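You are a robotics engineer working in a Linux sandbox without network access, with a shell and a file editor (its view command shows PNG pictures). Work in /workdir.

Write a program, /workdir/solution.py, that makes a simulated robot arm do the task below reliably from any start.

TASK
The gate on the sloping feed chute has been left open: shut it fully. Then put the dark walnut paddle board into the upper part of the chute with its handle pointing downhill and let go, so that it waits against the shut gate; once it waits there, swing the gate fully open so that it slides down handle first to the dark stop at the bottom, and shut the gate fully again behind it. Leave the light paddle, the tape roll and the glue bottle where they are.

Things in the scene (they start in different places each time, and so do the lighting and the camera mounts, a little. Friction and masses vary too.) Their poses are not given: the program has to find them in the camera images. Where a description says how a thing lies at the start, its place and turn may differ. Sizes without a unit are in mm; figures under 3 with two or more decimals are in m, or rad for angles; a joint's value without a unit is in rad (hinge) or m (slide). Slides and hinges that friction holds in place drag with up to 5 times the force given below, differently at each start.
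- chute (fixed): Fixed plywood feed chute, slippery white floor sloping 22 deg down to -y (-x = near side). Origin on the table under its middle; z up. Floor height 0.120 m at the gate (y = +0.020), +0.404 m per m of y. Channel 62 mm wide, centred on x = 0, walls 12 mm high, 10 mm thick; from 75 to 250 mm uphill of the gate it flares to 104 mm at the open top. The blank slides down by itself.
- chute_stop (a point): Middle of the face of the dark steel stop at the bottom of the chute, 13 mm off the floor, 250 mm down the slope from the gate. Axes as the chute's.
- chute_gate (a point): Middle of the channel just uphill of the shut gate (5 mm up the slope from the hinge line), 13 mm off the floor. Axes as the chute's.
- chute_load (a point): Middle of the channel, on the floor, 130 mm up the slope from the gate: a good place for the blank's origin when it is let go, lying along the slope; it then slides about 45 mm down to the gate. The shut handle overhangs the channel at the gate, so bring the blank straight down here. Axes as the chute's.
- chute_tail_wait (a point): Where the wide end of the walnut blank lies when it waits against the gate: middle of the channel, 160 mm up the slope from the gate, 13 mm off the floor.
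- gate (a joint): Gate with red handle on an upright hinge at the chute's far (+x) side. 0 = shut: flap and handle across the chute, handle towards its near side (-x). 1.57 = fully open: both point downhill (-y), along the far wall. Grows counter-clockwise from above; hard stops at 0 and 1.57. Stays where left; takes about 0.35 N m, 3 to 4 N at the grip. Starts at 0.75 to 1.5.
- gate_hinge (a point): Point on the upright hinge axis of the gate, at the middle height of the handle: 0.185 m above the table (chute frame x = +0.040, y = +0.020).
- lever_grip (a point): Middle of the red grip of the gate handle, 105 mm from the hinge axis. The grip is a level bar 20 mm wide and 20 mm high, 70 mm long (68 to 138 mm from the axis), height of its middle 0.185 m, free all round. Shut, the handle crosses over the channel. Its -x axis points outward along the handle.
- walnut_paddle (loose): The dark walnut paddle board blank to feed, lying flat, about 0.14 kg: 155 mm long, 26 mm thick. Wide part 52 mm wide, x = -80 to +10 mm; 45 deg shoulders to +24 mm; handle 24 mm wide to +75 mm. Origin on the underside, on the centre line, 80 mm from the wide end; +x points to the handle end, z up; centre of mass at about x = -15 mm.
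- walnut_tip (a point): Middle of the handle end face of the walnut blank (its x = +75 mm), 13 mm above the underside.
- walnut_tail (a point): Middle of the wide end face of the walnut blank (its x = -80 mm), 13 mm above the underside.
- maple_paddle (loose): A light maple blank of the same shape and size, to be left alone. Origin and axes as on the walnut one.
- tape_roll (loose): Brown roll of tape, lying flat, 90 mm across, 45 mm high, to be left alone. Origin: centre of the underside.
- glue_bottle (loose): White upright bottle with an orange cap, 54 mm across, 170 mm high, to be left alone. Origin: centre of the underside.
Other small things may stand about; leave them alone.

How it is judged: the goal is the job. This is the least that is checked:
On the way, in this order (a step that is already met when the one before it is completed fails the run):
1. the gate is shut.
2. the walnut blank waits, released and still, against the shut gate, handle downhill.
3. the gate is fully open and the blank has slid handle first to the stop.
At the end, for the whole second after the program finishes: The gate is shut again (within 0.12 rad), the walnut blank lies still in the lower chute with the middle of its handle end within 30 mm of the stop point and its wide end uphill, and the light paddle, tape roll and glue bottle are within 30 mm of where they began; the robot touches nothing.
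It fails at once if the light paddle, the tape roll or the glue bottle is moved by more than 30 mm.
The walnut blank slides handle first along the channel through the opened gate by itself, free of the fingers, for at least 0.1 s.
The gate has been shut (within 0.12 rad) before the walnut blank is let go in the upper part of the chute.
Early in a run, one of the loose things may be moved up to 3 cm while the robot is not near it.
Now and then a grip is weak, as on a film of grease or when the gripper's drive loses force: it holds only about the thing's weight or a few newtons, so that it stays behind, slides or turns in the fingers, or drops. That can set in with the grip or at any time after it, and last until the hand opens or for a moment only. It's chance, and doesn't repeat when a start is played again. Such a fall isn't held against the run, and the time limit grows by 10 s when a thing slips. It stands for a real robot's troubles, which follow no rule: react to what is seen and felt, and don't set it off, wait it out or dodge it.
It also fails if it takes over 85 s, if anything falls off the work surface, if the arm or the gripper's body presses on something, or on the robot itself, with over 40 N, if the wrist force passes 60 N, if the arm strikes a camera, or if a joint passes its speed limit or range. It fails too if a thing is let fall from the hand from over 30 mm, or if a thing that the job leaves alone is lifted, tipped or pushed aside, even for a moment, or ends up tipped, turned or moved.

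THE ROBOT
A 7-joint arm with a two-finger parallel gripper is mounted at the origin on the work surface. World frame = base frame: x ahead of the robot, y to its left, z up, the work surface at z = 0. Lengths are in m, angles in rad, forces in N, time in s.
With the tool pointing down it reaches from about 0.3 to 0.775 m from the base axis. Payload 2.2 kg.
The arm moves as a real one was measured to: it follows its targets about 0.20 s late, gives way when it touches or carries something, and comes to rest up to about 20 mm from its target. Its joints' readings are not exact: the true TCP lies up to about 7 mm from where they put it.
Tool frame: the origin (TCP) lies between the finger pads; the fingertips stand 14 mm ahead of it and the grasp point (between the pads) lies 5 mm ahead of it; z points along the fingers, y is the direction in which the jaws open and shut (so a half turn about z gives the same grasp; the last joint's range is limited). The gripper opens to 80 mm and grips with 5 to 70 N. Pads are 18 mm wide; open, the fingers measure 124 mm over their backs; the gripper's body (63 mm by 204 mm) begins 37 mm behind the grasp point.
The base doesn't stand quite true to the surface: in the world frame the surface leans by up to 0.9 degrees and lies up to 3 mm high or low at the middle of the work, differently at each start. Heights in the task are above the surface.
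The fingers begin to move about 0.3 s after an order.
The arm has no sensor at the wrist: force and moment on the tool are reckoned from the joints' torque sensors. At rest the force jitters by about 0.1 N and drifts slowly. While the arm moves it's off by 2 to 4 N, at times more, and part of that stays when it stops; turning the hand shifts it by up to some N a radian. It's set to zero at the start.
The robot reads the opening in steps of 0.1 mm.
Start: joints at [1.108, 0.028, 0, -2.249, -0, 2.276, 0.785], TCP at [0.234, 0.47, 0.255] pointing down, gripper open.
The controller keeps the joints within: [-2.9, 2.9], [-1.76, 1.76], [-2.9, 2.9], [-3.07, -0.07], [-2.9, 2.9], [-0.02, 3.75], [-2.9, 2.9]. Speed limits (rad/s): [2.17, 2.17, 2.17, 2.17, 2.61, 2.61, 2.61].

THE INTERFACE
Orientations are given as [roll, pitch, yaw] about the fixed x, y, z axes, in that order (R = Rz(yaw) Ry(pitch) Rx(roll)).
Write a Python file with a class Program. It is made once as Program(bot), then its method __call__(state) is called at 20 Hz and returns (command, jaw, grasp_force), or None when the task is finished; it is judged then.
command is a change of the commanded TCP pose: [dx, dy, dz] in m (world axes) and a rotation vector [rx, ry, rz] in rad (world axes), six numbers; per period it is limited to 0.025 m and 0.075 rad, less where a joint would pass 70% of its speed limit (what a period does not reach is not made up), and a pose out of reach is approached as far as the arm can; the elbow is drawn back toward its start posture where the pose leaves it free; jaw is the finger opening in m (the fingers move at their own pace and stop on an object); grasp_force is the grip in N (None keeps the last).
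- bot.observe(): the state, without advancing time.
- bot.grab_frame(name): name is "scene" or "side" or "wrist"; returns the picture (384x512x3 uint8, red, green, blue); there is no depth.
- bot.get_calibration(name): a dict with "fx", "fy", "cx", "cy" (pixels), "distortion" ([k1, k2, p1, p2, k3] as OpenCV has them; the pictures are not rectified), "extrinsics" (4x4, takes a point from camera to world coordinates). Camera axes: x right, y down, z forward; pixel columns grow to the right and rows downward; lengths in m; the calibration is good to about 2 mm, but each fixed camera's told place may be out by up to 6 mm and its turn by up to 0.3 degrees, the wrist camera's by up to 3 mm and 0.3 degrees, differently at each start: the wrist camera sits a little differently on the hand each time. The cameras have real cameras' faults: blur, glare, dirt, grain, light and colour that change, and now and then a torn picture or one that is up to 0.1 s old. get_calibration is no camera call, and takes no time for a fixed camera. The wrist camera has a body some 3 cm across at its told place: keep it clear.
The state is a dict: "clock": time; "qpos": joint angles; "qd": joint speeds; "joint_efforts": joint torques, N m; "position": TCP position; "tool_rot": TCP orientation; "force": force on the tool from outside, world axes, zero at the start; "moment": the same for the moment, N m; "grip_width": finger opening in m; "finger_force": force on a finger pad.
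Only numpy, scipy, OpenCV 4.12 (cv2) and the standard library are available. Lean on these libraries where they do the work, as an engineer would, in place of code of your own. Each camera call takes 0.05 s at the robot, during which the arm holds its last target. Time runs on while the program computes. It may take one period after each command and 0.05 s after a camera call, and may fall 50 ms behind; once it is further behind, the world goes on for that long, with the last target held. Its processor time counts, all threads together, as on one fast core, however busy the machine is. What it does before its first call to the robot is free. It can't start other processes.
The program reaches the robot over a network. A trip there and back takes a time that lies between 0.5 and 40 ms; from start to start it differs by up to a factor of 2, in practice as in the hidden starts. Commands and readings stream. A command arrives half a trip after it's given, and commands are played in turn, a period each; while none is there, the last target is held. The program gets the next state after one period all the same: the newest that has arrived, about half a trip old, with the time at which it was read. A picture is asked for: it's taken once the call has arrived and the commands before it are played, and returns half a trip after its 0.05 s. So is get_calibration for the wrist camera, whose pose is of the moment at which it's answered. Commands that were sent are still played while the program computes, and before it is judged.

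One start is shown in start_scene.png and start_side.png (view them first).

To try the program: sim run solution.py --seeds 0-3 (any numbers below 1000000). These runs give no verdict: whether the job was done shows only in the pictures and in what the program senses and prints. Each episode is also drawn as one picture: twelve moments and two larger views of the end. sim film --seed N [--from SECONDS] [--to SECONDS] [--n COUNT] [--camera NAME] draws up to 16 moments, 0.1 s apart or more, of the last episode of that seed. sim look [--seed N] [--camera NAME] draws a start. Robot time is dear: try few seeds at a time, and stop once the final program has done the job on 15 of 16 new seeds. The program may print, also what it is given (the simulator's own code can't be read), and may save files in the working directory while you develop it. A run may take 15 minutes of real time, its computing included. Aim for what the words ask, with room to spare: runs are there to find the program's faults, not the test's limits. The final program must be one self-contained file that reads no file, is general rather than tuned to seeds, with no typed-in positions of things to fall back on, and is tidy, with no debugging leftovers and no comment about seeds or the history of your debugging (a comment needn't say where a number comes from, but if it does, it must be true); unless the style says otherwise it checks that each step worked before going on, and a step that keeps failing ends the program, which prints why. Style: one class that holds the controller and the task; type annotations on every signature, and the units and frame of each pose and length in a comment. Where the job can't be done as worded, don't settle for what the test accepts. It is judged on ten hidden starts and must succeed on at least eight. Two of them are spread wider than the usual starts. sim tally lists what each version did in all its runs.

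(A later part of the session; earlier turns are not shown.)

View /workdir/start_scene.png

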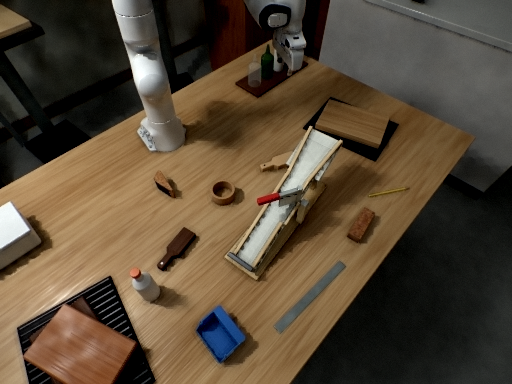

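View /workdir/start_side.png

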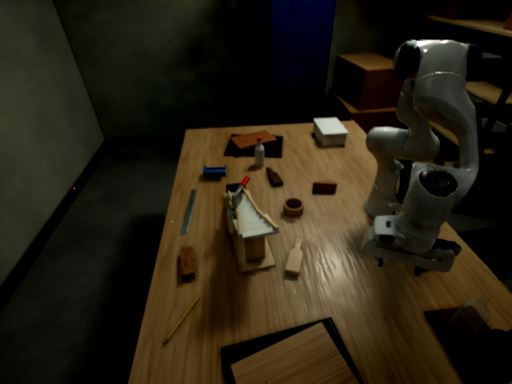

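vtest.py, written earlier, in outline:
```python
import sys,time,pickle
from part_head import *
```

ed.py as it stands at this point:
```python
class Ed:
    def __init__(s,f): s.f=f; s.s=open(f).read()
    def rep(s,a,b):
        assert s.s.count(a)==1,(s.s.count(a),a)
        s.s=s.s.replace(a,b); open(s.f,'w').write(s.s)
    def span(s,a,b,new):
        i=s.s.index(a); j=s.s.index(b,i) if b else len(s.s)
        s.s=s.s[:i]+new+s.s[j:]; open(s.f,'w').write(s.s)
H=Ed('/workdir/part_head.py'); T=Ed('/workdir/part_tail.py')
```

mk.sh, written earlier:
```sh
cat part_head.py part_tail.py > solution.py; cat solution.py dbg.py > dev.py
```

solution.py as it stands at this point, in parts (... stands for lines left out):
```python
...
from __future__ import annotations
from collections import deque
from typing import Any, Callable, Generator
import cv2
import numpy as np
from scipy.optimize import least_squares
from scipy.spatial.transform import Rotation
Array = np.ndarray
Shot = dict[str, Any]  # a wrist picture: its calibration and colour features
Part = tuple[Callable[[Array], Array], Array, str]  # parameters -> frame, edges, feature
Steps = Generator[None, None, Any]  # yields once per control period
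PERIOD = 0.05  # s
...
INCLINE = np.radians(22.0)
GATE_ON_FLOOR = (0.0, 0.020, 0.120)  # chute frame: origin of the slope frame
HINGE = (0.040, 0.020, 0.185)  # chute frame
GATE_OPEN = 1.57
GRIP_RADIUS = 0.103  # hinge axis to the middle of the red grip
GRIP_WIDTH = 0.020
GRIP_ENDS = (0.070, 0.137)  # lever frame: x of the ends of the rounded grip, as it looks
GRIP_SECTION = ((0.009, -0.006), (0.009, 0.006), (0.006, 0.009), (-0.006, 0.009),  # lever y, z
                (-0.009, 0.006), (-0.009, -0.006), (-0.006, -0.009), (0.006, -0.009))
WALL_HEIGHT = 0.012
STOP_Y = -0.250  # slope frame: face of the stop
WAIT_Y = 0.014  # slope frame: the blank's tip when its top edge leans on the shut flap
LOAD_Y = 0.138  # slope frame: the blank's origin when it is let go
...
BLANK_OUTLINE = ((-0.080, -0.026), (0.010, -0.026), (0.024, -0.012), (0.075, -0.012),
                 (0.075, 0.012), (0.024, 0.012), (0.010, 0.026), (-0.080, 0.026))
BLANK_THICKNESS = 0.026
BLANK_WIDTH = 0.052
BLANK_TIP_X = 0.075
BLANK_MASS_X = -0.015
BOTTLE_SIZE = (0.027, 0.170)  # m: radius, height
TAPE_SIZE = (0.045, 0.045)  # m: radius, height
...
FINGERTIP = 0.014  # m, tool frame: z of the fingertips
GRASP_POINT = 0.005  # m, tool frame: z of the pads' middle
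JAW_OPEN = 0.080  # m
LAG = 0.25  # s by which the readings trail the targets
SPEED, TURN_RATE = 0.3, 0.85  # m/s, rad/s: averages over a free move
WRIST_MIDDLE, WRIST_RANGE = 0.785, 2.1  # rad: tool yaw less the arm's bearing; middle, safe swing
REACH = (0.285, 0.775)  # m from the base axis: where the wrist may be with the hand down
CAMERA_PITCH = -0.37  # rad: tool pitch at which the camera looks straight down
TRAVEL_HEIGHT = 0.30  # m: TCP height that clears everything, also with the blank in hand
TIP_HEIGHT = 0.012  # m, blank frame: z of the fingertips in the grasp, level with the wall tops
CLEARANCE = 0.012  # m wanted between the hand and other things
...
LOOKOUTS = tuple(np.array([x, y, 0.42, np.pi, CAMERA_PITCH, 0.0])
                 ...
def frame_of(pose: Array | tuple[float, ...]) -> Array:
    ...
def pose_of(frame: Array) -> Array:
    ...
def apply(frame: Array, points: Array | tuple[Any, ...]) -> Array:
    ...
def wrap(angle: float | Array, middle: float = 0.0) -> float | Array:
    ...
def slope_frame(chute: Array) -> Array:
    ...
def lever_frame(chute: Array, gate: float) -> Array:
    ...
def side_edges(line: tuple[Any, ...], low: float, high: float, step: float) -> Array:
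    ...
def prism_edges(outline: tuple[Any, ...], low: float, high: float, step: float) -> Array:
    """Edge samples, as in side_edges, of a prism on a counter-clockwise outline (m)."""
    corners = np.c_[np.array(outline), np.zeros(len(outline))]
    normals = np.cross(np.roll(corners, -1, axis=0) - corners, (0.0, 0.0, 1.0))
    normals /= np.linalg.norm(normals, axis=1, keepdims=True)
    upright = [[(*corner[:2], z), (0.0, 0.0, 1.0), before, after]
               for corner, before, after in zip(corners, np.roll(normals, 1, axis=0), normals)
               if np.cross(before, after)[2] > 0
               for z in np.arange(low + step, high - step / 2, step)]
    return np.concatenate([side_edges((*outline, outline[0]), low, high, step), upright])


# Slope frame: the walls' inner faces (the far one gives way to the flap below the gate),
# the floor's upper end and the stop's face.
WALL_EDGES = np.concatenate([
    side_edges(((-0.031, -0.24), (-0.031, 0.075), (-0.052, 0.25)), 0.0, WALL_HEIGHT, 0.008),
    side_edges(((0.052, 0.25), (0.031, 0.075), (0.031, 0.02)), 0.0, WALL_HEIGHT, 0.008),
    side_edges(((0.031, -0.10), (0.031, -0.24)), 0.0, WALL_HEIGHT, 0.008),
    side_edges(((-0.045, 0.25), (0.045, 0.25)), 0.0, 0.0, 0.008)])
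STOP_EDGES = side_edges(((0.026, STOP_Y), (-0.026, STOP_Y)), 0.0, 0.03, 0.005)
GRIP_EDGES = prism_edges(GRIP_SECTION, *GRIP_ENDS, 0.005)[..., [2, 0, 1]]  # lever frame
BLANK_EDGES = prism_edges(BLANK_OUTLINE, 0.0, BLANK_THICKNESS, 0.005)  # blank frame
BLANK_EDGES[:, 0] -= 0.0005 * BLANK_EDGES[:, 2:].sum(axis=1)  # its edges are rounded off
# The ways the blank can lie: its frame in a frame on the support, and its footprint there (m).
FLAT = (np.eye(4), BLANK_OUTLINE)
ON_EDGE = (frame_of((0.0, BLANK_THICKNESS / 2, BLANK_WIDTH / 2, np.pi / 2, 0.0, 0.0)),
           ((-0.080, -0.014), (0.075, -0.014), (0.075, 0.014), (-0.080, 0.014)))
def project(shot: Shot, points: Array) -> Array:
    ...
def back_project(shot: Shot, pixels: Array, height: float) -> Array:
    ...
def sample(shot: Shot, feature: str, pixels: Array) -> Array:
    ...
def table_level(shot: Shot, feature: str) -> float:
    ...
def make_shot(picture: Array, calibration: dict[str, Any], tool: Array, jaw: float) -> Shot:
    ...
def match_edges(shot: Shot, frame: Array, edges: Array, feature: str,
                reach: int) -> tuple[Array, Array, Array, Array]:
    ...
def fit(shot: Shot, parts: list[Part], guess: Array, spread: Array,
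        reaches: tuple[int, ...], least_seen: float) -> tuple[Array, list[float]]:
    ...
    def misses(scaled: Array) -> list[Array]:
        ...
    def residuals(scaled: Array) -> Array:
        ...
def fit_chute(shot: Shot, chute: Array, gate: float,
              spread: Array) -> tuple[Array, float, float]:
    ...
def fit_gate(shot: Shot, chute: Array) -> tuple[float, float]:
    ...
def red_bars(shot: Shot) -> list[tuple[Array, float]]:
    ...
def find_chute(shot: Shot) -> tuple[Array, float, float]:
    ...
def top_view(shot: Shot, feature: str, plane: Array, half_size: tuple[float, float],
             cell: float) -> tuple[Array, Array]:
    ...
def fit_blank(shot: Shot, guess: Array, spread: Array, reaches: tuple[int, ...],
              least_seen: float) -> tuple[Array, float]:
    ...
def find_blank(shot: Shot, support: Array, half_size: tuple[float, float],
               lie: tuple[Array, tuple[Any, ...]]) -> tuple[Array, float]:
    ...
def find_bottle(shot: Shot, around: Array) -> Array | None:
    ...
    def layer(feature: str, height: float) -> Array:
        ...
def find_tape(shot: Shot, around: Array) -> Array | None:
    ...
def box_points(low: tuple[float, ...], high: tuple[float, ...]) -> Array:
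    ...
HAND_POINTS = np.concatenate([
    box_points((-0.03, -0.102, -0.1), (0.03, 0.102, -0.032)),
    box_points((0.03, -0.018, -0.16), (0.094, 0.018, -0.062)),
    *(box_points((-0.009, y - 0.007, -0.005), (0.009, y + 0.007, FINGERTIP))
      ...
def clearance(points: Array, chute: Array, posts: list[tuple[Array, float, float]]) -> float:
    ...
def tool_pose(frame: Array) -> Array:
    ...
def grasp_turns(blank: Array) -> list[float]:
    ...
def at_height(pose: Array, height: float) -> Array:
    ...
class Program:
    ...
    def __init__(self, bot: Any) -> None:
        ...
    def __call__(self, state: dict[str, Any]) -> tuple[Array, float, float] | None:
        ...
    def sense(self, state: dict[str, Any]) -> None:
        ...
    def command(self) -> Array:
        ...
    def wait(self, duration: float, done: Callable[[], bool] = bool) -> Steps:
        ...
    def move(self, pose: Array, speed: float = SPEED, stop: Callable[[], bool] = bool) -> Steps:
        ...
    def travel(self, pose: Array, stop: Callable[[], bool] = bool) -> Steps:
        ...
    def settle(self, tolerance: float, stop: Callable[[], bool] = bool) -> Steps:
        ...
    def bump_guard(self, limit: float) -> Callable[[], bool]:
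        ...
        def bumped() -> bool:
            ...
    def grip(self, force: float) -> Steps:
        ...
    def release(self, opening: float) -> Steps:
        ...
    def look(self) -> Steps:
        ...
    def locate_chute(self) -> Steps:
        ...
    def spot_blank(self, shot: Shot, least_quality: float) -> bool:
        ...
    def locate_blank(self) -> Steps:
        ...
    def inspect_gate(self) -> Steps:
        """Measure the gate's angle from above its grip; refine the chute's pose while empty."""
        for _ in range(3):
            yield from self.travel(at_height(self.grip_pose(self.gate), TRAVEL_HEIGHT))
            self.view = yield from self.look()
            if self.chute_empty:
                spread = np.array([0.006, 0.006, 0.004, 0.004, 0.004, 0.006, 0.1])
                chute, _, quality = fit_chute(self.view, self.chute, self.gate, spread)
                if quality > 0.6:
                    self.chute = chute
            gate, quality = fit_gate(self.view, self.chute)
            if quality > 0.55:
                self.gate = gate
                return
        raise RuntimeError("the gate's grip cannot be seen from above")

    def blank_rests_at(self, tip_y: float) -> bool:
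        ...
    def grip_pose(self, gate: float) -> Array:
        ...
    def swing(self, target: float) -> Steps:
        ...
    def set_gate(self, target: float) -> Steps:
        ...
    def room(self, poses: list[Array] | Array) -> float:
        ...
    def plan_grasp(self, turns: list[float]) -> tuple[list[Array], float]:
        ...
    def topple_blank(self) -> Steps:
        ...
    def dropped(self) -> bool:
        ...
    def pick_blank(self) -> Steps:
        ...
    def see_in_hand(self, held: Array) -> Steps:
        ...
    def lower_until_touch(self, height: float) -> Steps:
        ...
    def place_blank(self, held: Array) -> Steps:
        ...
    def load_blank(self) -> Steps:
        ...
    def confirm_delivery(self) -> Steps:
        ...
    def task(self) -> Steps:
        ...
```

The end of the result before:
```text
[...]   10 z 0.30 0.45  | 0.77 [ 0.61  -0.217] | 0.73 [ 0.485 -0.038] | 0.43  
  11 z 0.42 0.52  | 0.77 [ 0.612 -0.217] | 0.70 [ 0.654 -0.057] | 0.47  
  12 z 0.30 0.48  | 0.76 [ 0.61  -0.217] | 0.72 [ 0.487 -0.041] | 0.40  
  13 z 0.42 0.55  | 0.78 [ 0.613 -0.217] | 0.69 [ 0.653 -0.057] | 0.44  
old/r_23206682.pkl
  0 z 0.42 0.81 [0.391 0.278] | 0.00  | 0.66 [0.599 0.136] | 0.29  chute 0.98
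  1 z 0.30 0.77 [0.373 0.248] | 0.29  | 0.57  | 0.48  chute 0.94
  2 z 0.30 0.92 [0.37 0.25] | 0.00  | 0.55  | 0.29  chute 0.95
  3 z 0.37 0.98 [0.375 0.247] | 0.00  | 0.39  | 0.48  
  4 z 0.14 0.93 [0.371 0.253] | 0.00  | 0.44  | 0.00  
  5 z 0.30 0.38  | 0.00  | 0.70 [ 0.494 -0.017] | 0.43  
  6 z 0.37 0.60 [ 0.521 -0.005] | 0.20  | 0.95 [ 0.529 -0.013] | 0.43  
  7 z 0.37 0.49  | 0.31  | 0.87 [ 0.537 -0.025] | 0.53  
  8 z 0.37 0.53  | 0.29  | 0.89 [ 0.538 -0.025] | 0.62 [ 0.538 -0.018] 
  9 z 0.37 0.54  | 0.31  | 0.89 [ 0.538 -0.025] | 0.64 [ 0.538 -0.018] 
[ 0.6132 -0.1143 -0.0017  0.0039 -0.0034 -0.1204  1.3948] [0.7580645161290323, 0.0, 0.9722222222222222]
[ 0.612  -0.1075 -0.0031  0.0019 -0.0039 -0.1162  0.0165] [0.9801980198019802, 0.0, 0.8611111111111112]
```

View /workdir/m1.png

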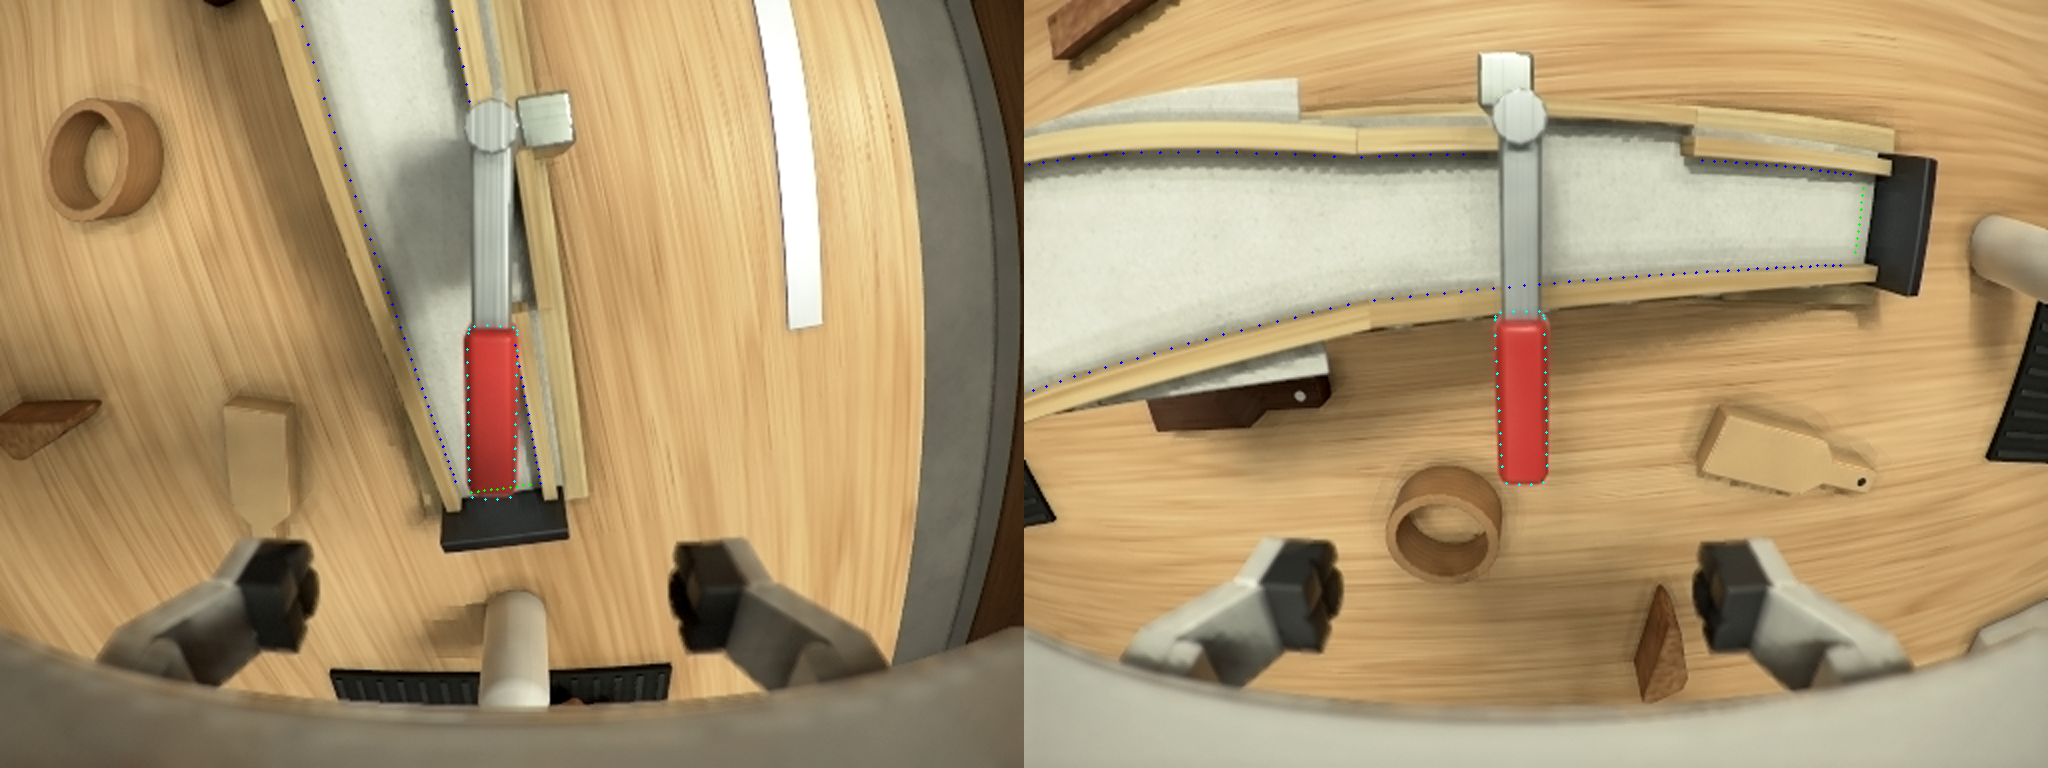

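```bash
cd /workdir; python3 - <<'E'
from vtest import *
import glob
S=[]
for f in sorted(glob.glob('old/*.pkl')):
    L=pickle.load(open(f,'rb')); c,g,q=find_chute(make_shot(*L['shots'][0][1:])); S.append((c,g,[make_shot(*L['shots'][k][1:]) for k in (1,2)]))
for w,ch,ends in ((.009,.006,(.07,.137)),(.0085,.006,(.07,.137)),(.0082,.0062,(.0705,.1365))):
  E=prism_edges(((w,-ch),(w,ch),(ch,w),(-ch,w),(-w,ch),(-w,-ch),(-ch,-w),(ch,-w)),*ends,.005)[...,[2,0,1]]
  for tilt in (.004,.01):
    R=[]
    for c,g,shots in S:
        p=np.r_[c,g]
        for k,shot in enumerate(shots):
            if k: p[6]=0
            parts = [(slope_frame, WALL_EDGES, "wood"), (slope_frame, STOP_EDGES, "dark"),(lambda p: lever_frame(p, p[6]), E, "red")]
            p,sh=fit(shot,parts,p,np.array([0.008, 0.008, 0.004, tilt,tilt, 0.008, 0.1]),(10,6,4,3),.4)
        R.append(np.r_[sh,p[2],p[2]-c[2],p[6],p[3:5]])
    print(w,tilt,np.mean(R,0),np.std(R,0))
E
```

```text
0.009 0.004 [ 0.9349  0.75    0.831   0.0016 -0.0014 -0.0103 -0.0066  0.0013] [0.1116 0.433  0.0416 0.0031 0.0026 0.014  0.0058 0.0046]
0.009 0.01 [ 0.9339  1.      0.8542  0.0011 -0.0019 -0.0055 -0.0163 -0.0041] [0.1125 0.     0.0378 0.0028 0.0024 0.0112 0.0094 0.0063]
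0.0085 0.004 [ 0.9466  0.6667  0.7245  0.0032  0.0002 -0.0218 -0.0062  0.0015] [0.0764 0.4714 0.1899 0.0064 0.0055 0.043  0.0058 0.0046]
0.0085 0.01 [ 0.9346  1.      0.8056  0.0015 -0.0015 -0.0023 -0.0156 -0.0033] [0.1128 0.     0.0969 0.0029 0.0024 0.0154 0.0094 0.0063]
0.0082 0.004 [ 0.9466  0.6667  0.6134  0.0037  0.0007 -0.0161 -0.006   0.0017] [0.0741 0.4714 0.1784 0.0063 0.0054 0.0453 0.006  0.0047]
0.0082 0.01 [ 0.9333  1.      0.662   0.0021 -0.0009  0.0029 -0.0153 -0.0029] [0.1108 0.     0.1287 0.0029 0.0023 0.0152 0.0096 0.0062]
```

```bash
cd /workdir; python3 - <<'E'
from vtest import *
import glob
S=[]
for f in sorted(glob.glob('old/*.pkl')):
    L=pickle.load(open(f,'rb')); c,g,q=find_chute(make_shot(*L['shots'][0][1:])); S.append((c,g,[make_shot(*L['shots'][k][1:]) for k in (0,1,2)]))
for y in (-.25,-.252,-.254,-.256):
    E=side_edges(((0.026, y), (-0.026, y)), 0.0, 0.03, 0.005); R=[]
    for c,g,shots in S:
        p=np.r_[c,g]; r=[]
        for k,shot in enumerate(shots):
            if k==2: p[6]=0
            parts = [(slope_frame, WALL_EDGES, "wood"), (slope_frame, E, "dark"),(lambda p: lever_frame(p, p[6]), GRIP_EDGES, "red")]
            p,sh=fit(shot,parts,p,np.array([0.008, 0.008, 0.004, .01,.01, 0.008, 0.1]),(10,6,4,3),.4); r.append(np.r_[sh,p[2],p[6],p[3:5]])
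        R.append(r)
    print(y,np.mean(R,0),sep='\n')
E
```

```text
-0.25
[[ 0.9515  1.      0.9745  0.0032  1.017  -0.0033  0.0045]
 [ 0.8467  0.95    0.8704  0.0006  1.0173 -0.011   0.0011]
 [ 0.933   1.      0.8519  0.0011 -0.0058 -0.0164 -0.0019]]
-0.252
[[ 0.9487  1.      0.9606  0.0024  1.0199 -0.0008  0.0036]
 [ 0.8512  0.95    0.8935  0.0003  1.0197 -0.0083  0.0009]
 [ 0.9337  1.      0.8449  0.001  -0.0037 -0.0128 -0.0021]]
-0.254
[[ 0.9457  1.      0.9421  0.0016  1.0227  0.0016  0.0028]
 [ 0.8516  0.95    0.8981  0.      1.0215 -0.0052  0.0007]
 [ 0.9337  1.      0.8449  0.0009 -0.0018 -0.0092 -0.0022]]
-0.256
[[ 0.9493  1.      0.919   0.0009  1.0254  0.0039  0.002 ]
 [ 0.8562  0.95    0.9097 -0.0003  1.0228 -0.0016  0.0004]
 [ 0.9345  1.      0.8449  0.0009  0.0004 -0.0056 -0.0023]]
```

```bash
cd /workdir; python3 - <<'E'
from ed import *
H.rep("STOP_EDGES = side_edges(((0.026, STOP_Y), (-0.026, STOP_Y)), 0.0, 0.03, 0.005)","STOP_EDGES = side_edges(((0.026, STOP_Y - 0.004), (-0.026, STOP_Y - 0.004)), 0.0, 0.03, 0.005)")
H.rep("the floor's upper end and the stop's face.","the floor's upper end, and the line where the white floor is seen to end at the stop.")
T.rep("[0.006, 0.006, 0.004, 0.004, 0.004, 0.006, 0.1]","[0.008, 0.008, 0.004, 0.008, 0.008, 0.008, 0.1]")
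E
sed -i 's/_SAVE=True/_SAVE=False/' dbg.py; sh mk.sh; time sim run dev.py --seeds 200-207 | grep -v drawn
cat > brief.sh <<'E'
for f in "$@"; do echo $f; grep -E "FORCED|blank|plan|gate [-0-9. ]*$|chute|grip" $f | grep -vE "> |swing|release|see_in" | awk '/  blank/{ if($0 ~ /\] (0\.[5-9]|1\.0)/) print substr($0,1,140); next} /< /{print $1,$3,"w",substr($0,index($0," w ")+3,7);next} {print substr($0,1,140)}' | tr -s ' ' | paste -sd'|' | fold -w 4000; done
E
sh brief.sh runs/*.txt
```

```text
seed 200: ran (48.74 s, 0.38 s of it while the program computed)
  peaks (forces smoothed over 0.04 s; joint_speed as a share of its limit): {'wrist_N': 24.37, 'joint_speed': 0.67}
  printed:
    Done after 47.2 s.
    /workdir/runs/r_23387140
seed 201: ran (49.49 s, 0.37 s of it while the program computed)
  peaks (forces smoothed over 0.04 s; joint_speed as a share of its limit): {'wrist_N': 26.82, 'joint_speed': 0.58}
  printed:
    Done after 48.0 s.
    /workdir/runs/r_23387040
seed 202: ran (48.53 s, 0.73 s of it while the program computed)
  peaks (forces smoothed over 0.04 s; joint_speed as a share of its limit): {'wrist_N': 23.02, 'joint_speed': 0.56}
  printed:
    Done after 47.0 s.
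    /workdir/runs/r_23387122
seed 203: ran (48.66 s, 0.73 s of it while the program computed)
  peaks (forces smoothed over 0.04 s; joint_speed as a share of its limit): {'wrist_N': 25.36, 'joint_speed': 0.6}
  printed:
    Done after 47.1 s.
    /workdir/runs/r_23387137
seed 204: ran (48.23 s, 1.08 s of it while the program computed)
  peaks (forces smoothed over 0.04 s; joint_speed as a share of its limit): {'wrist_N': 18.01, 'joint_speed': 0.55}
  printed:
    Done after 46.7 s.
    /workdir/runs/r_23431925
seed 205: ran (47.66 s, 0.39 s of it while the program computed)
  peaks (forces smoothed over 0.04 s; joint_speed as a share of its limit): {'wrist_N': 25.81, 'joint_speed': 0.58}
  printed:
    Done after 46.1 s.
    /workdir/runs/r_23432040
seed 206: ran (79.59 s, 1.78 s of it while the program computed)
  peaks (forces smoothed over 0.04 s; joint_speed as a share of its limit): {'wrist_N': 22.74, 'joint_speed': 0.7}
  printed:
    Done after 78.1 s.
    /workdir/runs/r_23433845
seed 207: ran (46.42 s, 0.43 s of it while the program computed)
  peaks (forces smoothed over 0.04 s; joint_speed as a share of its limit): {'wrist_N': 26.28, 'joint_speed': 0.59}
  printed:
    Done after 44.9 s.
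    /workdir/runs/r_23433877
8 run
runs/r_23387040.txt
3.1 chute [ 0.6486 -0.1245 0.0018 0.0076 -0.0039 -0.1431] 1.0604 0.9619|3.1 blank [ 0.4492 0.3185 0.0004 -0.0002 -0.0033 -1.2047] 0.98 d [ 0.0011 -0.0012 -0.0015 -0.0002 -0.0033 0.017 ]|6.0 chute [ 0.6489 -0.1296 -0.0035 0.0021 -0.0072 -0.1477] 1.0481 0.8819|6.0 gate 1.0642 0.9167|8.4 grip w 0.02 f |13.1 chute [ 0.6482 -0.1277 -0.0024 -0.0045 -0.0103 -0.1448] -0.0081 0.9|13.1 gate -0.004 0.8889|16.5 blank [ 0.4343 0.2973 -0.0014 0.001 0.0006 -1.2206] 1.0 d [ 0.0024 -0.0016 0.001 0.001 0.0006 0.0012]|16.5 plan [-0.015 0. 0.026 -3.1416 0. -3.1416] side [0. 0.] {}|18.7 blank [ 0.4278 0.3027 -0.0015 0.0009 0.0068 -1.2065] 1.0 d [-0.0073 -0.0043 -0. -0. 0.0062 0.0141]|18.7 plan [-0.015 0. 0.026 3.1416 0. 3.1416] side [0. 0.] {}|22.1 grip w 0.0517 |22.6 pick_blank w 0.0517 |26.9 blank [ 0.6719 0.0268 0.2052 0.0018 0.4169 -1.7214] 0.94 d [-0.002 -0.0007 -0.0013 -0.0004 0.0211 -0.0001]|29.6 place_blank w 0.0609 |33.1 gate -0.0039 0.8889|33.1 blank [ 0.6656 -0.0249 0.1507 0.0109 0.3809 -1.7151] 0.78 d [-0.001 0.0039 -0.0002 0.0012 0.0014 -0.0034]|35.6 grip w 0.0199 |40.6 gate 1.5796 0.9722|40.6 blank [ 0.6266 -0.2693 0.0539 0.0096 0.3696 -1.7104] 0.75 d [ 0.0007 -0.0004 0.0016 -0.0019 -0.0099 0.0012]|42.9 grip w 0.0199 |48.0 gate -0.0064 0.9167|48.0 blank [ 0.6246 -0.2684 0.0548 0.0284 0.3748 -1.6895] 0.66 d [-0.0002 -0.0025 0.0022 0.0092 -0.0043 0.0206]
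runs/r_23387122.txt
3.1 chute [ 0.5597 0.1059 -0.0022 0.001 -0.0004 0.2645] 1.2427 0.9688|3.1 blank [ 0.4041 -0.2211 -0.0035 -0.0009 0.0015 -1.1596] 0.77 d [-0.0057 -0.0042 -0.0013 -0.0009 0.0015 0.0622]|3.1 blank [ 0.4023 -0.2148 -0.0029 0.0001 -0.0005 1.7432] 0.54 d [-0.0036 0.0041 -0.0007 0.0001 -0.0005 -0.1767]|3.1 blank [ 0.571 -0.5681 -0.0015 0.0002 -0.001 -0.0985] 0.68 d [ 0.011 -0.0181 0.0007 0.0002 -0.001 -0.0985]|3.1 blank [ 0.3986 -0.213 0.0234 1.5714 -0.0002 1.8206] 0.59 d [-0.0019 -0.0004 -0.0051 0.0006 -0.0993 0.0002]|3.1 blank [ 0.424 -0.2123 0.0229 1.5713 0.0004 -1.2462] 0.73 d [ 0.0053 -0.0009 0.0053 0.0005 -0.0245 -0.0004]|3.1 blank [0.6098 0.0783 0.0228 1.5653 0.0005 1.4971] 0.52 d [ 0.0033 -0.001 0.0028 -0.0055 -0.0737 -0.0005]|3.1 blank [ 0.635 0.072 0.0235 1.5733 -0.0004 -1.6039] 0.6 d [-0.002 -0.0002 -0.002 0.0025 -0.0331 0.0004]|3.1 blank [ 0.6092 0.0725 0.1185 1.5226 0.3825 -1.4408] 0.52 d [-0.0024 -0.001 -0.001 0.0017 0.0497 -0.0006]|6.5 chute [ 0.5594 0.099 -0.0019 -0.0019 -0.0018 0.2629] 1.2277 0.9071|6.5 gate 1.2369 0.9167|8.7 grip w 0.02 f |13.5 chute [ 0.5565 0.1033 0.0008 -0.0058 -0.003 0.2632] -0.0053 0.9515|13.5 gate -0.0026 0.8889|16.9 blank [ 0.3885 -0.2225 -0. 0.0009 0. -1.1686] 0.99 d [-0.0029 -0.0006 -0.0008 0.0009 0. 0.0531]|16.9 plan [-0.015 0. 0.026 -3.1416 0. -3.1416] side [0. 0.] {'bottle': [0.488, -0.404], 'tape': [0.405, -0.057]}|19.1 blank [ 0.3907 -0.2128 -0.0035 0.0005 0.0039 -1.1542] 1.0 d [-0.008 0.0059 -0.0034 -0.0004 0.0039 0.0144]|19.1 plan [-0.015 0. 0.026 -3.1416 0. 3.1416] side [0. 0.] {'bottle': [0.49, -0.394], 'tape': [0.407, -0.047]}|22.5 grip w 0.0517 |23.0 pick_blank w 0.0517 |27.0 blank [ 0.5181 0.2467 0.2121 -0.0111 0.3146 -1.3185] 1.0 d [-0.0025 -0.0015 0.0026 0.0007 -0.0581 -0.0018]|29.5 place_blank w 0.0609 |33.0 gate 0.0013 0.8889|33.0 blank [ 0.5323 0.2031 0.1522 0.0068 0.3712 -1.3086] 0.83 d [ 0.0012 0.003 -0.0009 0.0044 -0.007 -0.002 ]|35.3 grip w 0.0199 |40.0 gate 1.58 0.8611|40.0 blank [ 0.5953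 -0.0384 0.0567 0.0098 0.3783 -1.3052] 0.59 d [0.0044 0.0008 0.0025 0.0062 0.0001 0.0011]|42.3 grip w 0.0199 |47.0 gate -0.001 0.8889|47.0 blank [ 0.5898 -0.0364 0.055 0.0053 0.3783 -1.3043] 0.76 d [ 0.0019 -0.004 -0.0003 0.0013 0.0001 0.002 ]
runs/r_23387137.txt
3.1 chute [ 0.6858 -0.0218 0.0039 0.0014 0.0035 -0.0432] 1.2321 1.0|3.1 blank [ 0.5259 0.1253 0.0027 0.0014 -0.001 -1.9982] 1.0 d [ 0.0011 -0.0039 -0.0012 0.0014 -0.001 -0.0784]|6.1 chute [ 0.6833 -0.0245 0.0037 -0.002 0.0048 -0.0541] 1.2288 0.8807|6.1 gate 1.2476 0.8889|8.3 grip w 0.0204 |12.7 chute [ 0.6813 -0.0209 0.007 -0.0073 0.0025 -0.051 ] -0.0005 0.9098|12.7 gate 0.0003 0.8611|15.1 blank [ 0.5423 0.1221 0.0059 0.0001 -0.0003 -2.0032] 0.99 d [ 0.0039 -0.0009 -0.0011 0.0001 -0.0003 0.0912]|15.1 plan [ 0.0021 -0. 0.0254 3.1416 -0.3 3.1416] side [-0.03 0.0015] {'tape': [0.467, -0.026]}|17.4 blank [ 0.5385 0.1277 -0.0023 0.0028 0.0013 -1.9934] 0.99 d [-0.0035 -0.0058 -0.0082 0.0027 0.0016 0.0099]|17.4 plan [ 0.0021 0. 0.0254 3.1416 -0.3 3.1416] side [-0.03 0.0015] {'tape': [0.463, -0.021]}|21.8 grip w 0.0518 |22.8 pick_blank w 0.0518 |25.9 blank [ 0.6881 0.1302 0.2173 -0.0078 0.3651 -1.6106] 1.0 d [-0.0031 0.0007 -0. 0.0016 -0.0037 0.0151]|30.0 place_blank w 0.0609 |33.5 gate 0.0056 0.8889|33.5 blank [ 0.689 0.0829 0.1525 -0.0134 0.3692 -1.6567] 0.89 d [ 0.0023 0.002 -0.0067 0.0018 -0.0073 -0.0316]|35.7 grip w 0.0199 |40.3 gate 1.5666 0.8889|40.3 blank [ 0.6725 -0.1659 0.0551 -0.0158 0.3806 -1.6249] 0.57 d [ 0.0059 -0.0015 -0.0055 -0.0123 0.0039 -0.0019]|42.5 grip w 0.0199 |47.1 gate 0.001 0.8889|47.1 blank [ 0.6708 -0.1646 0.0586 0.0057 0.3858 -1.605 ] 0.85 d [ 0.0035 -0.0033 -0.0028 0.0019 0.0091 0.0166]
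runs/r_23387140.txt
3.1 chute [0.624 0.0526 0.0015 0.0016 0.0011 0.0852] 1.3174 0.8814|3.1 blank [ 0.4361 0.1636 0.0004 0.0002 -0.0012 -1.7731] 0.99 d [ 0.0012 0.0013 -0.0011 0.0002 -0.0012 -0.0277]|6.1 chute [ 0.619 0.047 -0.0006 -0.0048 -0.0004 0.0754] 1.3118 0.785|6.1 gate 1.3244 1.0|8.4 grip w 0.02 f |13.3 chute [ 0.6201 0.051 0.002 -0.0128 -0.002 0.0746] -0.0037 0.8641|13.3 gate -0.0074 0.8889|15.8 blank [ 0.4296 0.1854 0.0021 0.0012 -0.0003 -1.7776] 1.0 d [-0.0003 -0.0005 0.0001 0.0012 -0.0003 -0.0323]|15.8 plan [-0.0109 0. 0.0254 3.1416 -0.3 -3.1416] side [-0.0299 -0.0022] {'tape': [0.451, 0.012]}|18.1 blank [ 0.4244 0.1914 -0.0009 0.003 0.0049 -1.7632] 0.99 d [-0.0049 -0.0063 -0.003 0.0018 0.0052 0.0144]|18.1 plan [-0.015 -0. 0.026 -3.1416 0. -3.1416] side [-0.0299 -0.0022] {'tape': [0.445, 0.018]}|22.4 grip w 0.0518 |23.4 pick_blank w 0.0518 |27.1 blank [ 0.609 0.2065 0.2099 -0.01 0.4278 -1.5008] 0.94 d [-0.0033 -0.0006 -0.0028 -0.0009 0.053 0.0007]|29.6 place_blank w 0.0611 |33.1 gate -0.0024 0.8889|33.1 blank [ 0.6165 0.1559 0.1548 0.0065 0.3721 -1.4938] 0.82 d [-0.0007 0.0045 0.0005 0.0037 0.0009 0.0015]|35.8 grip w 0.0199 |40.2 gate 1.5567 0.9722|40.2 blank [ 0.6266 -0.0937 0.057 -0.0029 0.371 -1.501 ] 0.52 d [ 0.0035 -0.0042 -0. -0.003 -0.0003 -0.0052]|42.5 grip w 0.02 f |47.2 gate -0.004 0.8889|47.2 blank [ 0.627 -0.0923 0.0576 0.0052 0.3743 -1.4907] 0.76 d [ 0.002 -0.0036 0. 0.0013 0.0031 0.0044]
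runs/r_23431925.txt
3.1 chute [ 0.6706 0.0187 0.0038 0.0091 -0.0024 -0.0353] 0.8778 0.9873|3.1 blank [ 0.3799 0.2708 0.0028 -0. -0.0014 -1.8308] 0.6 d [ 0.0092 -0.0151 -0.0009 -0. -0.0014 -0.26 ]|3.1 blank [ 0.3883 0.5136 0.0306 1.5699 -0.0002 1.6962] 0.55 d [ 0.0113 0.0008 -0.0019 -0.0009 -0.0491 0.0002]|3.1 blank [ 0.4133 0.5211 0.0306 1.571 -0.0007 -1.4702] 0.55 d [-0.0202 0.0008 0.0061 0.0002 -0.0739 0.0007]|3.1 blank [0.4712 0.4883 0.0298 1.5713 0.0014 0.0286] 0.62 d [ 0.002 -0. -0.0205 0.0007 -0.1459 -0.0014]|3.1 blank [ 0.5426 0.2889 0.2551 1.9626 -0.0364 0.0451] 0.63 d [-0.0169 0.001 -0.0002 0.0004 0.0873 0.0007]|5.6 chute [ 0.6668 0.0132 -0.0007 -0.0009 -0.004 -0.0469] 0.8636 0.9494|5.6 gate 0.875 1.0|7.9 grip w 0.02 f |12.1 chute [ 0.6667 0.0164 -0.0003 -0.0119 -0.0082 -0.0422] 0.0042 0.9518|12.1 gate 0.0047 1.0|13.8 blank [ 0.3938 0.2502 -0.0009 0.0001 -0.001 -1.8356] 0.78 d [ 0. -0.0012 -0.0007 0.0001 -0.001 -0.0903]|13.8 blank [ 0.3977 0.541 -0.0009 0.0004 0.0008 1.7927] 0.56 d [ 0.0063 0.0012 -0.0006 0.0004 0.0008 0.0473]|13.8 blank [ 0.4131 0.2395 0.0256 1.5719 -0.0006 -1.9169] 0.56 d [-0.0068 -0.0001 0.0009 0.001 -0.1715 0.0006]|13.8 blank [0.3873 0.507 0.0261 1.57 0. 1.7077] 0.54 d [ 0.0051 0.0004 -0.0041 -0.0008 -0.0377 -0. ]|13.8 blank [ 0.4133 0.5067 0.0258 1.5718 -0.0002 -1.4585] 0.62 d [-0.0017 0.0001 0.0047 0.001 0.1123 0.0002]|16.6 blank [ 0.3918 0.2458 0.001 0. 0.0006 -1.8337] 1.0 d [-0.0014 0.0014 0.0012 0. 0.0006 0.0861]|16.6 plan [-0.015 -0. 0.026 3.1416 0. 3.1416] side [0. 0.] {'tape': [0.38, 0.02]}|18.8 blank [ 0.388 0.251 0.0025 -0.0013 0.011 -1.8234] 1.0 d [-0.0041 -0.005 0.0015 -0.0013 0.0103 0.0104]|18.8 plan [-0.015 0. 0.026 3.1416 0. -3.1416] side [0. 0.] {'tape': [0.376, 0.026]}|22.2 grip w 0.0517 |22.7 pick_blank w 0.0517 |26.7 blank [ 0.6749 0.175 0.2031 0.0045 0.5306 -1.6087] 0.85 d [-0.0027 -0.0007 -0.0055 0.0013 0.1458 0.0078]|29.5 place_blank w 0.0616 |32.8 gate 0.0086 0.9444|32.8 blank [ 0.6754 0.1201 0.1562 0.0086 0.3796 -1.6206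] 0.69 d [-0.0012 0.0056 0.0042 0.0037 0.0075 -0.0101]|35.4 grip w 0.0199 |39.9 gate 1.5798 0.8889|39.9 blank [ 0.6602 -0.1302 0.0551 -0.0009 0.365 -1.6334] 0.73 d [ 0.005 0.0002 0.0012 -0.0011 -0.0071 -0.022 ]|42.1 grip w 0.02 f |46.7 gate 0.0053 1.0
runs/r_23432040.txt
3.1 chute [ 0.5986 -0.1446 0.0059 0.0047 -0.0043 -0.2238] 1.3901 0.9541|3.1 blank [ 0.4809 0.3036 0.0044 -0.0002 -0.0025 -2.1194] 0.98 d [ 0.0008 0.0015 -0.0016 -0.0002 -0.0025 -0.025 ]|6.4 chute [ 0.596 -0.1478 0.003 0.0005 -0.0044 -0.2308] 1.394 0.7702|6.4 gate 1.3902 0.9722|8.6 grip w 0.02 f |13.2 chute [ 0.5979 -0.1476 0.0029 -0.014 -0.0068 -0.2303] 0.0161 0.98|13.2 gate 0.0105 0.8889|15.7 blank [ 0.4663 0.3241 0.0029 0.0006 0.0004 -2.1247] 1.0 d [ 0.0001 0.0016 0. 0.0006 0.0004 -0.0303]|15.7 plan [-0.015 0. 0.026 3.1416 0. 3.1416] side [0. 0.] {'tape': [0.524, 0.423]}|17.9 blank [ 0.4611 0.3278 0.0009 -0.0017 0.0099 -2.1143] 1.0 d [-0.0004 -0.0063 -0.002 -0.0023 0.0094 0.0103]|17.9 plan [-0.015 0. 0.026 3.1416 0. -3.1416] side [0. 0.] {'tape': [0.519, 0.427]}|21.6 grip w 0.0517 |22.1 pick_blank w 0.0517 |26.2 blank [ 0.6334 0.0054 0.2072 0.0018 0.4861 -1.7897] 0.88 d [-0.0013 -0.0017 -0.003 0.001 0.1065 0.0151]|28.7 place_blank w 0.0609 |32.1 gate 0.0098 0.8889|32.1 blank [ 0.6245 -0.0436 0.1504 0.0143 0.3631 -1.7919] 0.76 d [-0.0008 0.0032 -0.0051 0.0046 -0.0068 0.0061]|34.7 grip w 0.0199 |39.2 gate 1.5614 0.9167|39.2 blank [ 0.5585 -0.2862 0.0573 -0.0104 0.3647 -1.8335] 0.67 d [ 0.003 -0.0064 -0.0009 -0.005 -0.0054 -0.0327]|41.5 grip w 0.0199 |46.1 gate 0.0103 0.8889
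runs/r_23433845.txt
3.1 chute [ 0.5907 0.0293 -0.0001 -0.0001 0.0043 0.1323] 0.8456 0.9408|3.1 blank [ 0.4632 -0.1052 -0.0006 -0.0003 -0.0002 -0.8936] 1.0 d [-0.001 -0.0015 -0.0005 -0.0003 -0.0002 -0.021 ]|5.6 chute [ 0.587 0.0272 -0.0004 -0.0091 0.0024 0.1273] 0.8579 0.9267|5.6 gate 0.86 0.8889|7.9 grip w 0.0203 |12.1 chute [ 0.588 0.027 0.0004 -0.0078 0.0025 0.1262] -0.0136 0.9219|12.1 gate -0.0075 0.8889|15.6 blank [ 0.4797 -0.1119 -0.0009 0. -0.0002 -0.8926] 0.99 d [ 0.0013 -0.0015 -0.0013 0. -0.0002 -0.0199]|15.6 plan [-0.0541 0. 0.0254 -3.1416 0.3 3.1416] side [-0.0298 -0.0038] {'tape': [0.362, 0.034]}|18.4 blank [ 0.4813 -0.0978 -0.0049 0.0079 -0.0078 -0.8755] 0.93 d [-0.01 0.0102 -0.004 0.0079 -0.0076 0.0171]|18.4 plan [-0.05 -0.0025 0.028 2.9616 0. 3.1416] side [-0.0298 -0.0038] {'tape': [0.364, 0.048]}|23.0 grip w 0.052 f|24.6 pick_blank w 0.08 f |27.1 blank [ 0.483 -0.109 -0.0006 0. -0.0005 -0.8305] 0.96 d [-0.0021 -0.0009 -0.0011 0. -0.0005 0.0422]|27.1 plan [-0.0541 0. 0.0254 3.1416 0.3 3.1416] side [-0.0298 -0.0038] {'tape': [0.359, 0.034]}|29.9 blank [ 0.4838 -0.0945 -0.0044 0.0072 -0.0059 -0.8132] 0.92 d [-0.0101 0.0104 -0.0037 0.0072 -0.0054 0.0172]|29.9 plan [-0.05 -0.0025 0.028 2.9616 0. -3.1416] side [-0.0298 -0.0038] {'tape': [0.36, 0.049]}|35.8 grip w 0.052 f|37.4 pick_blank w 0.08 f |39.8 blank [ 0.4839 -0.1046 -0.0006 0. -0.0005 -0.8059] 0.97 d [-0.001 -0.0006 -0.001 0. -0.0005 0.0668]|39.8 plan [-0.0541 0. 0.0254 3.1416 0.3 3.1416] side [-0.0298 -0.0038] {'tape': [0.361, 0.036]}|42.6 blank [ 0.4847 -0.0902 -0.0046 0.0074 -0.0084 -0.7776] 0.91 d [-0.0098 0.0105 -0.004 0.0074 -0.0078 0.0283]|42.6 plan [-0.05 -0.0025 0.028 2.9616 0. 3.1416] side [-0.0298 -0.0038] {'tape': [0.362, 0.051]}|49.5 grip w 0.0532 |50.5 pick_blank w 0.0532 |54.4 blank [ 0.567 0.1681 0.1977 -0.0501 0.2948 -1.4546] 0.92 d [ 0.0013 -0.0038 -0.002 0.0042 0.0159 -0.0102]|58.4 place_blank w 0.0622 |61.9 gate 0.0015 0.8889|61.9 blank [ 0.577 0.132 0.1482 -0.007 0.3807 -1.4157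] 0.81 d [ 0.0001 0.0019 -0.0051 -0.0153 0.0046 0.0278]|65.3 grip w 0.02 f |69.6 gate 1.5603 0.8889|73.0 grip w 0.0201 |78.1 gate -0.0018 0.8889|78.1 blank [ 0.6016 -0.1176 0.0533 -0.0018 0.3721 -1.4418] 0.76 d [ 0.0041 -0.0049 -0.0013 -0.0006 -0.0041 0.0036]
runs/r_23433877.txt
3.1 chute [ 0.6439 -0.0957 0.0058 -0.0012 0.003 -0.0481] 1.1575 0.9578|3.1 blank [ 0.4271 -0.1911 0.005 -0.0004 0.0008 -1.6871] 0.99 d [ 0.0007 0.0022 -0.0008 -0.0004 0.0008 0.0582]|6.2 chute [ 0.6401 -0.0998 0.0007 -0.0081 0.0029 -0.0625] 1.152 0.81|6.2 gate 1.1563 0.8889|8.4 grip w 0.0199 |12.7 chute [ 0.642 -0.0996 0.0003 -0.0178 -0.002 -0.0545] 0.0075 0.8744|12.7 gate 0.0067 1.0|15.6 blank [ 0.4253 -0.2175 0.0017 -0.0001 0.0003 -1.6925] 1.0 d [-0.0034 0.0048 0.0014 -0.0001 0.0003 0.0529]|15.6 plan [-0.015 0. 0.026 3.1416 0. 3.1416] side [0. 0.] {'bottle': [0.474, -0.396], 'tape': [0.433, 0.005]}|17.8 blank [ 0.4294 -0.2089 0.0039 -0.0006 0.0034 -1.6799] 1.0 d [-0.009 0.003 0.0022 -0.0006 0.0031 0.0126]|17.8 plan [-0.015 0. 0.026 3.1416 0. 3.1416] side [0. 0.] {'bottle': [0.478, -0.388], 'tape': [0.437, 0.014]}|21.1 grip w 0.0517 |21.6 pick_blank w 0.0517 |25.2 blank [ 0.6507 0.0485 0.2087 -0.0131 0.2966 -1.6439] 0.94 d [-0.0007 -0.0022 0.0024 0.0005 -0.0649 -0.0028]|27.4 place_blank w 0.0609 |30.8 gate 0.0051 1.0|30.8 blank [ 0.6518 0.006 0.1544 0.0037 0.372 -1.6116] 0.66 d [-0.0016 0.0044 0.0021 -0.0031 0.0059 0.012 ]|33.0 grip w 0.0199 |37.8 gate 1.5725 0.8889|37.8 blank [ 0.6298 -0.2407 0.0605 -0.0003 0.3663 -1.6507] 0.71 d [-0.0008 -0.0044 0.0031 0.0069 0.0002 -0.0245]|40.1 grip w 0.0199 |44.9 gate 0.0055 1.0|44.9 blank [ 0.6315 -0.2422 0.059 -0.0002 0.3644 -1.6286] 0.51 d [ 0.001 -0.0026 0.0023 -0.0009 -0.0017 -0.0039]

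real	2m12.619s
user	0m0.027s
sys	0m0.009s
```

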